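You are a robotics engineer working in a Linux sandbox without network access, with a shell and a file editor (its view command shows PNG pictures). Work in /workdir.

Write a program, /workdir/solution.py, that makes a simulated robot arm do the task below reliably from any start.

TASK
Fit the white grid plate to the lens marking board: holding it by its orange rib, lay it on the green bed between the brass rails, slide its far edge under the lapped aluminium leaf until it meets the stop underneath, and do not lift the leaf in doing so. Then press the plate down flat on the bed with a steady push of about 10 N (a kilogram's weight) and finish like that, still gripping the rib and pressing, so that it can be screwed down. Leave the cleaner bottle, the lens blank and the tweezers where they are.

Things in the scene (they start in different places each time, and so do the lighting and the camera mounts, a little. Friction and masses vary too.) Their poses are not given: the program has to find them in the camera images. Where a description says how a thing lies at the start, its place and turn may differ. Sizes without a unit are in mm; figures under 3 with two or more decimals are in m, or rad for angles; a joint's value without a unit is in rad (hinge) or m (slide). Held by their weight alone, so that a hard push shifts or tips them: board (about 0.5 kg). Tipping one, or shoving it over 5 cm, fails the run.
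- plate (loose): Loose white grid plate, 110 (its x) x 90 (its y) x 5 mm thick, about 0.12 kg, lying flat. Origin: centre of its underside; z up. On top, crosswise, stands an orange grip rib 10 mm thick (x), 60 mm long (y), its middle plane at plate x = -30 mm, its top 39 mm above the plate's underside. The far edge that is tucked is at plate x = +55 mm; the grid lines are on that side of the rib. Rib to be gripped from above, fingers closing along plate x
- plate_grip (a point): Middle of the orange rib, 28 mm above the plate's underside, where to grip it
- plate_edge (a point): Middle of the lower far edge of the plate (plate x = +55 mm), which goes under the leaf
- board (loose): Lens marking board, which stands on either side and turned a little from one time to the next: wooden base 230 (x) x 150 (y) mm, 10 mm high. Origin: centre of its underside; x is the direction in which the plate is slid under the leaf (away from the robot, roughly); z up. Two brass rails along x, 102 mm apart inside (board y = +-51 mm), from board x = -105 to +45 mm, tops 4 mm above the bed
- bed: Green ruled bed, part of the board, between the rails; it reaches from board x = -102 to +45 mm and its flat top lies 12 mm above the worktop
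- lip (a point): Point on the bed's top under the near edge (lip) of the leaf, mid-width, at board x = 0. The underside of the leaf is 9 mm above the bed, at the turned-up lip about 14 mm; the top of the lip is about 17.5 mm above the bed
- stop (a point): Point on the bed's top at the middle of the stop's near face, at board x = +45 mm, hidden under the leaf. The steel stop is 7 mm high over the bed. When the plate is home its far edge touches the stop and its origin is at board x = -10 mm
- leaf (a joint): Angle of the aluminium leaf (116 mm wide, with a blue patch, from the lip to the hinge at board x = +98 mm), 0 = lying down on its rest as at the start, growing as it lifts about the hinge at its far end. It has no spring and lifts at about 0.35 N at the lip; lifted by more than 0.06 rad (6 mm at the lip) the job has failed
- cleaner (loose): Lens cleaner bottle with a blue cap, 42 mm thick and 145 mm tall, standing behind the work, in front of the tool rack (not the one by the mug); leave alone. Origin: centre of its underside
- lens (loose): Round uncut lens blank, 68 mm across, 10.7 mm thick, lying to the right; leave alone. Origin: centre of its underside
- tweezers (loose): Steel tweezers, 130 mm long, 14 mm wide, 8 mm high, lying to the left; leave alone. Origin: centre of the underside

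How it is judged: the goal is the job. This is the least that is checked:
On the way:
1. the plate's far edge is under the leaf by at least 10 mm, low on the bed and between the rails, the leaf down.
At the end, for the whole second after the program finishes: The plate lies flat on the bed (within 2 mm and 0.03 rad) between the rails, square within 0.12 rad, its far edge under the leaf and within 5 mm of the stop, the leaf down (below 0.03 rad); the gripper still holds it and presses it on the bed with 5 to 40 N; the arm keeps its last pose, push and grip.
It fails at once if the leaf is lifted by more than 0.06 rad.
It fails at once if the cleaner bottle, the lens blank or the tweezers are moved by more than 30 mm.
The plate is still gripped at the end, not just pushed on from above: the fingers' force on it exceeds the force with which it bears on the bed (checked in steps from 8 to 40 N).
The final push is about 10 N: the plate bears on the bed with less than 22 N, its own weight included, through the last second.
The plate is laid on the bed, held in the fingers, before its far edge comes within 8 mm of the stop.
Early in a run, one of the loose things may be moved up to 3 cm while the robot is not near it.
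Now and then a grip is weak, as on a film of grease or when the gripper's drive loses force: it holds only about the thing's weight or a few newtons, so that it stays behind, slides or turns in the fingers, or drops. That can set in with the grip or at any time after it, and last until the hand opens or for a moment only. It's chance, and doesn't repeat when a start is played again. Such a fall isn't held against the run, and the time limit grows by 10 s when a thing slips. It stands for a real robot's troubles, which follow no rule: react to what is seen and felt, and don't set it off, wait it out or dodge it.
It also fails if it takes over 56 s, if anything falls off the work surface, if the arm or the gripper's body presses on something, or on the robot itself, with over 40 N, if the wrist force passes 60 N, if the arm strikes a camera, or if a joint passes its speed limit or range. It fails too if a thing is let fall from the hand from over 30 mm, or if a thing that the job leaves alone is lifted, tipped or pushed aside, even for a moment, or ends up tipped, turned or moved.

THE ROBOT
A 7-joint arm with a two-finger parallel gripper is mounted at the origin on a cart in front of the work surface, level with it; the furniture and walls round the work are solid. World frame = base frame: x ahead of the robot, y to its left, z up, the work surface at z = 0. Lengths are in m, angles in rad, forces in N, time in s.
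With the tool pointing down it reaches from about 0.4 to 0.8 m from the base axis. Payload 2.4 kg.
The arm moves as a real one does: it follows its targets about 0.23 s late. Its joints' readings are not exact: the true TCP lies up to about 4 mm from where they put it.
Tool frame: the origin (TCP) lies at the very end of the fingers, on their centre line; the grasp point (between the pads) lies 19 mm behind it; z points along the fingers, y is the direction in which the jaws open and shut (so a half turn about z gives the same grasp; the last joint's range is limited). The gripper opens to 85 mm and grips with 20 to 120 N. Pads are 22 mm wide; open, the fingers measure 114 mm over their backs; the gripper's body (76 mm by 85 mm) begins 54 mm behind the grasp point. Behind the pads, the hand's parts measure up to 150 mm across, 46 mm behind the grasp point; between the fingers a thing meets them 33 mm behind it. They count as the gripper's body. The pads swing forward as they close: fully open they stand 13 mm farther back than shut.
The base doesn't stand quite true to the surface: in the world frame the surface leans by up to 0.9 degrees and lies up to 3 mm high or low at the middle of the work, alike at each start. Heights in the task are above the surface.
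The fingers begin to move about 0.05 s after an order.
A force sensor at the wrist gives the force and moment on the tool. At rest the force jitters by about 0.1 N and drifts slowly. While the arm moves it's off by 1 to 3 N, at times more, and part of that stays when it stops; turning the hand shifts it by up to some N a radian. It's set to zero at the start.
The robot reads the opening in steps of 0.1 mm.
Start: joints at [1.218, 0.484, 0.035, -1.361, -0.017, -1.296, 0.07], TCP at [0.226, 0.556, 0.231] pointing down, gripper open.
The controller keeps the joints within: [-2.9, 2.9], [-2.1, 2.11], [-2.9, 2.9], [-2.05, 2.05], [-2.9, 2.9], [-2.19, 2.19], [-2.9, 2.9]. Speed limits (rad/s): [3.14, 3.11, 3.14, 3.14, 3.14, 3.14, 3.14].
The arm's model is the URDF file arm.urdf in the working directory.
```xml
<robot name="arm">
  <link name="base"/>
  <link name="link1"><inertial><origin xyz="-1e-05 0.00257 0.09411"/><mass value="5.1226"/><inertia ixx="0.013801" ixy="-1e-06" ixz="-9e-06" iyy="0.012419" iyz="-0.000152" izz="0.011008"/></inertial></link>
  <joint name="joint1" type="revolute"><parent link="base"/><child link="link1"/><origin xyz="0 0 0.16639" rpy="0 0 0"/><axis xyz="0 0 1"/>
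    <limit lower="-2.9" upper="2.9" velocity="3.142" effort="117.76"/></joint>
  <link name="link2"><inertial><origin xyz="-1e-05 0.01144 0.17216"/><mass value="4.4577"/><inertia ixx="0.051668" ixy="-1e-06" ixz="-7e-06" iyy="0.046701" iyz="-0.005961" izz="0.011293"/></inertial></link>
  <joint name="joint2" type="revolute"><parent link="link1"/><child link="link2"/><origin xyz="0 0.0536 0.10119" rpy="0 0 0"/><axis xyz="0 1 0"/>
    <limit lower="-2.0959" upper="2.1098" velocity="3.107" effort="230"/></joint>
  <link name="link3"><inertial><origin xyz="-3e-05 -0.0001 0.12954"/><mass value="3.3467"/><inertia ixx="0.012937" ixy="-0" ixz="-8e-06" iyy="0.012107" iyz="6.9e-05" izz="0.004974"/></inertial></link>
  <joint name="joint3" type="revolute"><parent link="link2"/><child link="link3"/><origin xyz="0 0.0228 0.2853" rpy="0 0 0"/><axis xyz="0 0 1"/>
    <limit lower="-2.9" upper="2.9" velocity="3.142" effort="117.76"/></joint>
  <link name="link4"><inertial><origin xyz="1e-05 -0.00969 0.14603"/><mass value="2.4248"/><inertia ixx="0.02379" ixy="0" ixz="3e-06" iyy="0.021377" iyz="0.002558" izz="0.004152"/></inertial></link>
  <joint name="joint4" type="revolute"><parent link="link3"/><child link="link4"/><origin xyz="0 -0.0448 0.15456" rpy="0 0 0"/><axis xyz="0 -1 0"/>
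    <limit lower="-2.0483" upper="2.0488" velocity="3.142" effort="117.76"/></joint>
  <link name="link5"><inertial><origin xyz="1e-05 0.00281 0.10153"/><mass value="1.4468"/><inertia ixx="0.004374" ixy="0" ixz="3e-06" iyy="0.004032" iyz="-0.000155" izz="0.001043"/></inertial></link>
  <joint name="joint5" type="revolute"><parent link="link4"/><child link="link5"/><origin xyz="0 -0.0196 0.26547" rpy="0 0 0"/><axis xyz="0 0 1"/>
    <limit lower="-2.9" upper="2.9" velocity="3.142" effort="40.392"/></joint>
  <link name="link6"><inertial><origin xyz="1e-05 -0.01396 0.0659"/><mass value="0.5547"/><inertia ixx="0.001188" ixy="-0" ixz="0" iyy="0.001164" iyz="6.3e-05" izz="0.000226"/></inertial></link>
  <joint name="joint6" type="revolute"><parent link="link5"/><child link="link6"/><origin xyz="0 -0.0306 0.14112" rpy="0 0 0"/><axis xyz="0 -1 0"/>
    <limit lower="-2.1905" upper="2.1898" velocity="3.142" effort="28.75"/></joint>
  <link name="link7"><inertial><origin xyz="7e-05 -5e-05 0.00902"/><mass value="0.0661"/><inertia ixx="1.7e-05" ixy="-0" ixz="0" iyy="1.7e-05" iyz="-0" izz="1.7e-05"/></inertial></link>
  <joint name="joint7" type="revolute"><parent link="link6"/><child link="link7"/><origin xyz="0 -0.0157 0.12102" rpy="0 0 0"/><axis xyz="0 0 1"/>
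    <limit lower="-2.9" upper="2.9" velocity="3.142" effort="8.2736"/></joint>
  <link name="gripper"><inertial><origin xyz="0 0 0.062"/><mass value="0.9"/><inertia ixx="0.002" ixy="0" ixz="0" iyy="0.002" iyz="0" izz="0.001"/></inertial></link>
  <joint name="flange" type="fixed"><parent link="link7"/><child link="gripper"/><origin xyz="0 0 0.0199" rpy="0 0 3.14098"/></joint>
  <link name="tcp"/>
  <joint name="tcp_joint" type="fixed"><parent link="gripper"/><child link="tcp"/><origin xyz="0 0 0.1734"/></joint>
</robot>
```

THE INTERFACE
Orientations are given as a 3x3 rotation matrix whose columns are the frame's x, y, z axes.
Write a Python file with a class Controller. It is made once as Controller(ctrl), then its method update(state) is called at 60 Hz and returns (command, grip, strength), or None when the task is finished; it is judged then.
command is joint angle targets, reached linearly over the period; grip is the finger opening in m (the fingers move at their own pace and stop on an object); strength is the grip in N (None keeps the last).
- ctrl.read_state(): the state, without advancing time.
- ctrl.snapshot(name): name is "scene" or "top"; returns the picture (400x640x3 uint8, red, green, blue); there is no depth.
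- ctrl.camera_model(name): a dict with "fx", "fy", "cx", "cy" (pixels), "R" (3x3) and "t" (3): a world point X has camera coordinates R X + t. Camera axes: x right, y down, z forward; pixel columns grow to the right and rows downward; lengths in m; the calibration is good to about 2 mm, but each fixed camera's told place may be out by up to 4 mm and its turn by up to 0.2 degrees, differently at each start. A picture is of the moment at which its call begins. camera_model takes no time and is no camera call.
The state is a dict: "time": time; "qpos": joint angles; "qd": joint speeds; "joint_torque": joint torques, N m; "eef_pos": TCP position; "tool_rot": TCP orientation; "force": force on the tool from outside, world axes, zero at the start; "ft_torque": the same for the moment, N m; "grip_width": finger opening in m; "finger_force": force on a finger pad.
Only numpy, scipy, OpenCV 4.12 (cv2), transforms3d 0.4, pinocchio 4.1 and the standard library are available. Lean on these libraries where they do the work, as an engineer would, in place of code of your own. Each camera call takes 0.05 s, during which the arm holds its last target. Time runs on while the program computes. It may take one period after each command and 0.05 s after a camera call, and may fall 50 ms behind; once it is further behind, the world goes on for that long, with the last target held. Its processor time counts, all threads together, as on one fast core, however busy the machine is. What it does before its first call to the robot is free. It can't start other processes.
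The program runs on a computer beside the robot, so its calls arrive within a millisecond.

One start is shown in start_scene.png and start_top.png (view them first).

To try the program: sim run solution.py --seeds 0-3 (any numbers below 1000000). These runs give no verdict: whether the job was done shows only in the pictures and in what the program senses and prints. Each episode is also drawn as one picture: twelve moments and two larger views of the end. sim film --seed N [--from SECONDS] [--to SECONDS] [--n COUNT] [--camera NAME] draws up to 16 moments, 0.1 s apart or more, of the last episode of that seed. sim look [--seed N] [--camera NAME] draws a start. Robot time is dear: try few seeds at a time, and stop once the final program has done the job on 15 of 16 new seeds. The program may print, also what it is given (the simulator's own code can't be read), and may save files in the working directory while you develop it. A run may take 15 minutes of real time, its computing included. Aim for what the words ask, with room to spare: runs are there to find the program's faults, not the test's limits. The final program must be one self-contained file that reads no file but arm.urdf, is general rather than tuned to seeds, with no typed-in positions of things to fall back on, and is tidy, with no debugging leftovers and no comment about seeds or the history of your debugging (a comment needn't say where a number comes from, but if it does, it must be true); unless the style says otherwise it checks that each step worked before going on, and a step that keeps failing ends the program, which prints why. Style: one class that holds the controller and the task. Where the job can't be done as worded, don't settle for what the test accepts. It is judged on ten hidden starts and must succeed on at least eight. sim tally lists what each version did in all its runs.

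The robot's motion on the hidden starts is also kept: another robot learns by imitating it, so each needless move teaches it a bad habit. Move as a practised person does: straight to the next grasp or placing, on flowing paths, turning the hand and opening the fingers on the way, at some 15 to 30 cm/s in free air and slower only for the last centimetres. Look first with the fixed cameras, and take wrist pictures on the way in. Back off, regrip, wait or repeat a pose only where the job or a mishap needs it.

View /workdir/start_scene.png

View /workdir/start_top.png

```bash
cd /workdir; ls -la; sim --help; sim run --help; sim look --help; sim film --help; nproc; python -V
```

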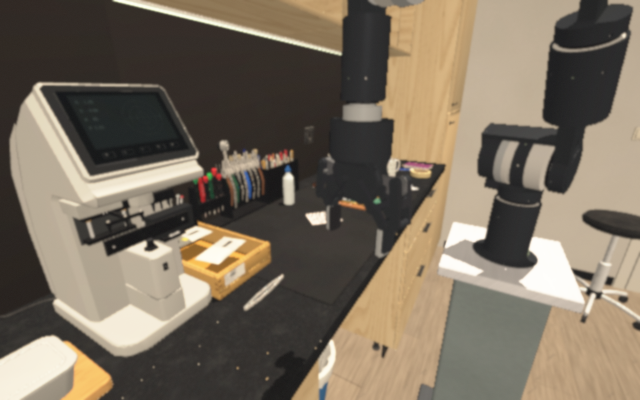

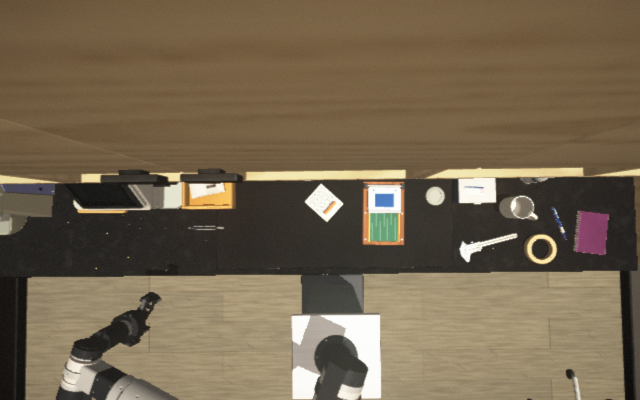

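```text
total 644
drwxr-xr-x  3 agent agent   4096 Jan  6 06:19 .
drwxr-xr-x 23 root  root    4096 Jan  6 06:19 ..
-rw-r--r--  1 agent agent   3470 Jan  1  1970 arm.urdf
drwxr-xr-x  2 agent agent   4096 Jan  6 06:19 pics
-rw-r--r--  1 agent agent 293640 Jan  1  1970 start_scene.png
-rw-r--r--  1 agent agent 344139 Jan  1  1970 start_top.png
usage: sim [-h] {run,look,film,tally} ...

positional arguments:
  {run,look,film,tally}

options:
  -h, --help            show this help message and exit
usage: sim run [-h] [--seeds SEEDS] [--film] program

positional arguments:
  program

options:
  -h, --help     show this help message and exit
  --seeds SEEDS
  --film
usage: sim look [-h] [--seed SEED] [--camera CAMERA]

options:
  -h, --help       show this help message and exit
  --seed SEED
  --camera CAMERA
usage: sim film [-h] [--seed SEED] [--from START] [--to STOP] [--n N]
                [--camera CAMERA]

options:
  -h, --help       show this help message and exit
  --seed SEED
  --from START
  --to STOP
  --n N
  --camera CAMERA
4
Python 3.13.15
```

```bash
cd /workdir; ls pics; for s in 1 2 3; do sim look --seed $s; done; sim look --seed 1 --camera top; ls pics; sim tally
```

```bash
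cd /workdir; mkdir -p dev; cat > dev/grab.py <<'E'
import numpy as np, pickle, time, os
class Controller:
    def __init__(s, ctrl):
        st=ctrl.read_state()
        d={'state':st}
        for n in ('top','scene'):
            d[n]=ctrl.snapshot(n); d[n+'_m']=ctrl.camera_model(n)
        k=len([f for f in os.listdir('/workdir/dev') if f.startswith('g_')])
        pickle.dump(d,open('/workdir/dev/g_%d_%d.pkl'%(k,int(d['top'].sum())),'wb'))
        print(st, d['top_m'], d['scene_m'])
    def update(s, st): return None
E
sim run dev/grab.py --seeds 0-1; ls dev pics
```

```text
picture: /workdir/pics/look_1.png
picture: /workdir/pics/look_2.png
picture: /workdir/pics/look_3.png
picture: /workdir/pics/look_4.png
look_1.png
look_2.png
look_3.png
look_4.png
no runs yet
```

```text
seed 0: ran (1.4 s)
  peaks (forces smoothed over 0.04 s; joint_speed as a share of its limit): {'wrist_N': 0.02, 'joint_speed': 0.0}
  printed:
    {'time': 0.0, 'qpos': array([ 1.21767794,  0.48451896,  0.03536654, -1.36105477, -0.0170141 ,
           -1.29650559,  0.07010517]), 'qd': array([-2.30558607e-03, -1.27922260e-03, -1.86111693e-03, -5.14041801e-05,
            1.40938393e-03,  3.43351905e-03,  7.26384296e-04]), 'joint_torque': array([ 2.71995446e-01, -3.91100045e+01, -1.37018413e+00,  1.66264145e+01,
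           -5.94878458e-01,  8.32288186e-05,  1.03252370e-02]), 'eef_pos': array([0.22625967, 0.55565047, 0.23122143]), 'tool_rot': array([[ 3.77137389e-01,  9.26157313e-01, -1.48127495e-04],
           [ 9.26157304e-01, -3.77137410e-01, -1.52080655e-04],
           [-1.96715030e-04, -7.98340603e-05, -9.99999977e-01]]), 'force': array([0., 0., 0.]), 'ft_torque': array([-0.0014874 , -0.0009621 , -0.00223728]), 'finger_force': 0.0, 'grip_width': 0.08540999999999999} {'fx': 373.81901210623846, 'fy': 373.81901210623846, 'cx': 323.22738720146157, 'cy': 200.42959270489015, 'R': array([[ 0.00408245, -0.99997819,  0.00519199],
           [-0.99748427, -0.0044396 , -0.07074897],
           [ 0.07077048, -0.00489009, -0.99748064]]), 't': array([0.03660427, 0.59161404, 1.32405376])} {'fx': 295.8142183778787, 'fy': 295.8142183778787, 'cx': 318.71505691960607, 'cy': 200.1334895917727, 'R': array([[-0.87758691, -0.47852113, -0.02930431],
           [-0.13173352,  0.29946286, -0.94496999],
           [ 0.46096366, -0.82543293, -0.32584196]]), 't': array([0.49524955, 0.11517121, 0.81845537])}
seed 1: ran (1.4 s)
  peaks (forces smoothed over 0.04 s; joint_speed as a share of its limit): {'wrist_N': 0.02, 'joint_speed': 0.0}
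  printed:
    {'time': 0.0, 'qpos': array([ 1.21768146,  0.48452218,  0.03536163, -1.36105827, -0.01701311,
           -1.2964963 ,  0.07009822]), 'qd': array([-0.00196274, -0.00040853,  0.00261191,  0.00197683,  0.00170368,
            0.00165391,  0.00139807]), 'joint_torque': array([ 2.73489237e-01, -3.90988893e+01, -1.36484064e+00,  1.66396459e+01,
           -5.84977154e-01,  4.35225507e-03,  1.01512024e-02]), 'eef_pos': array([0.22626018, 0.55565129, 0.23121831]), 'tool_rot': array([[ 3.77131913e-01,  9.26159543e-01, -1.46213756e-04],
           [ 9.26159534e-01, -3.77131934e-01, -1.50079656e-04],
           [-1.94139582e-04, -7.88174367e-05, -9.99999978e-01]]), 'force': array([0., 0., 0.]), 'ft_torque': array([ 0.00220777, -0.00505128,  0.00149447]), 'finger_force': 0.0, 'grip_width': 0.08540999999999999} {'fx': 373.81901210623846, 'fy': 373.81901210623846, 'cx': 323.22738720146157, 'cy': 200.42959270489015, 'R': array([[-0.01944775, -0.99975641,  0.01043545],
           [-0.99875084,  0.01894557, -0.04623656],
           [ 0.04602759, -0.01132162, -0.99887601]]), 't': array([0.02974896, 0.56013279, 1.33545799])} {'fx': 295.8142183778787, 'fy': 295.8142183778787, 'cx': 318.71505691960607, 'cy': 200.1334895917727, 'R': array([[-0.85967593, -0.51076564, -0.00870344],
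           [-0.16309926,  0.29058048, -0.94284761],
           [ 0.48410322, -0.80912387, -0.33311054]]), 't': array([0.53649757, 0.12610375, 0.81385972])}
2 run
dev:
g_0_75746827.pkl
g_1_80652525.pkl
grab.py

pics:
look_1.png
look_2.png
look_3.png
look_4.png
```

View /workdir/pics/look_1.png

View /workdir/pics/look_2.png

View /workdir/pics/look_3.png

View /workdir/pics/look_4.png

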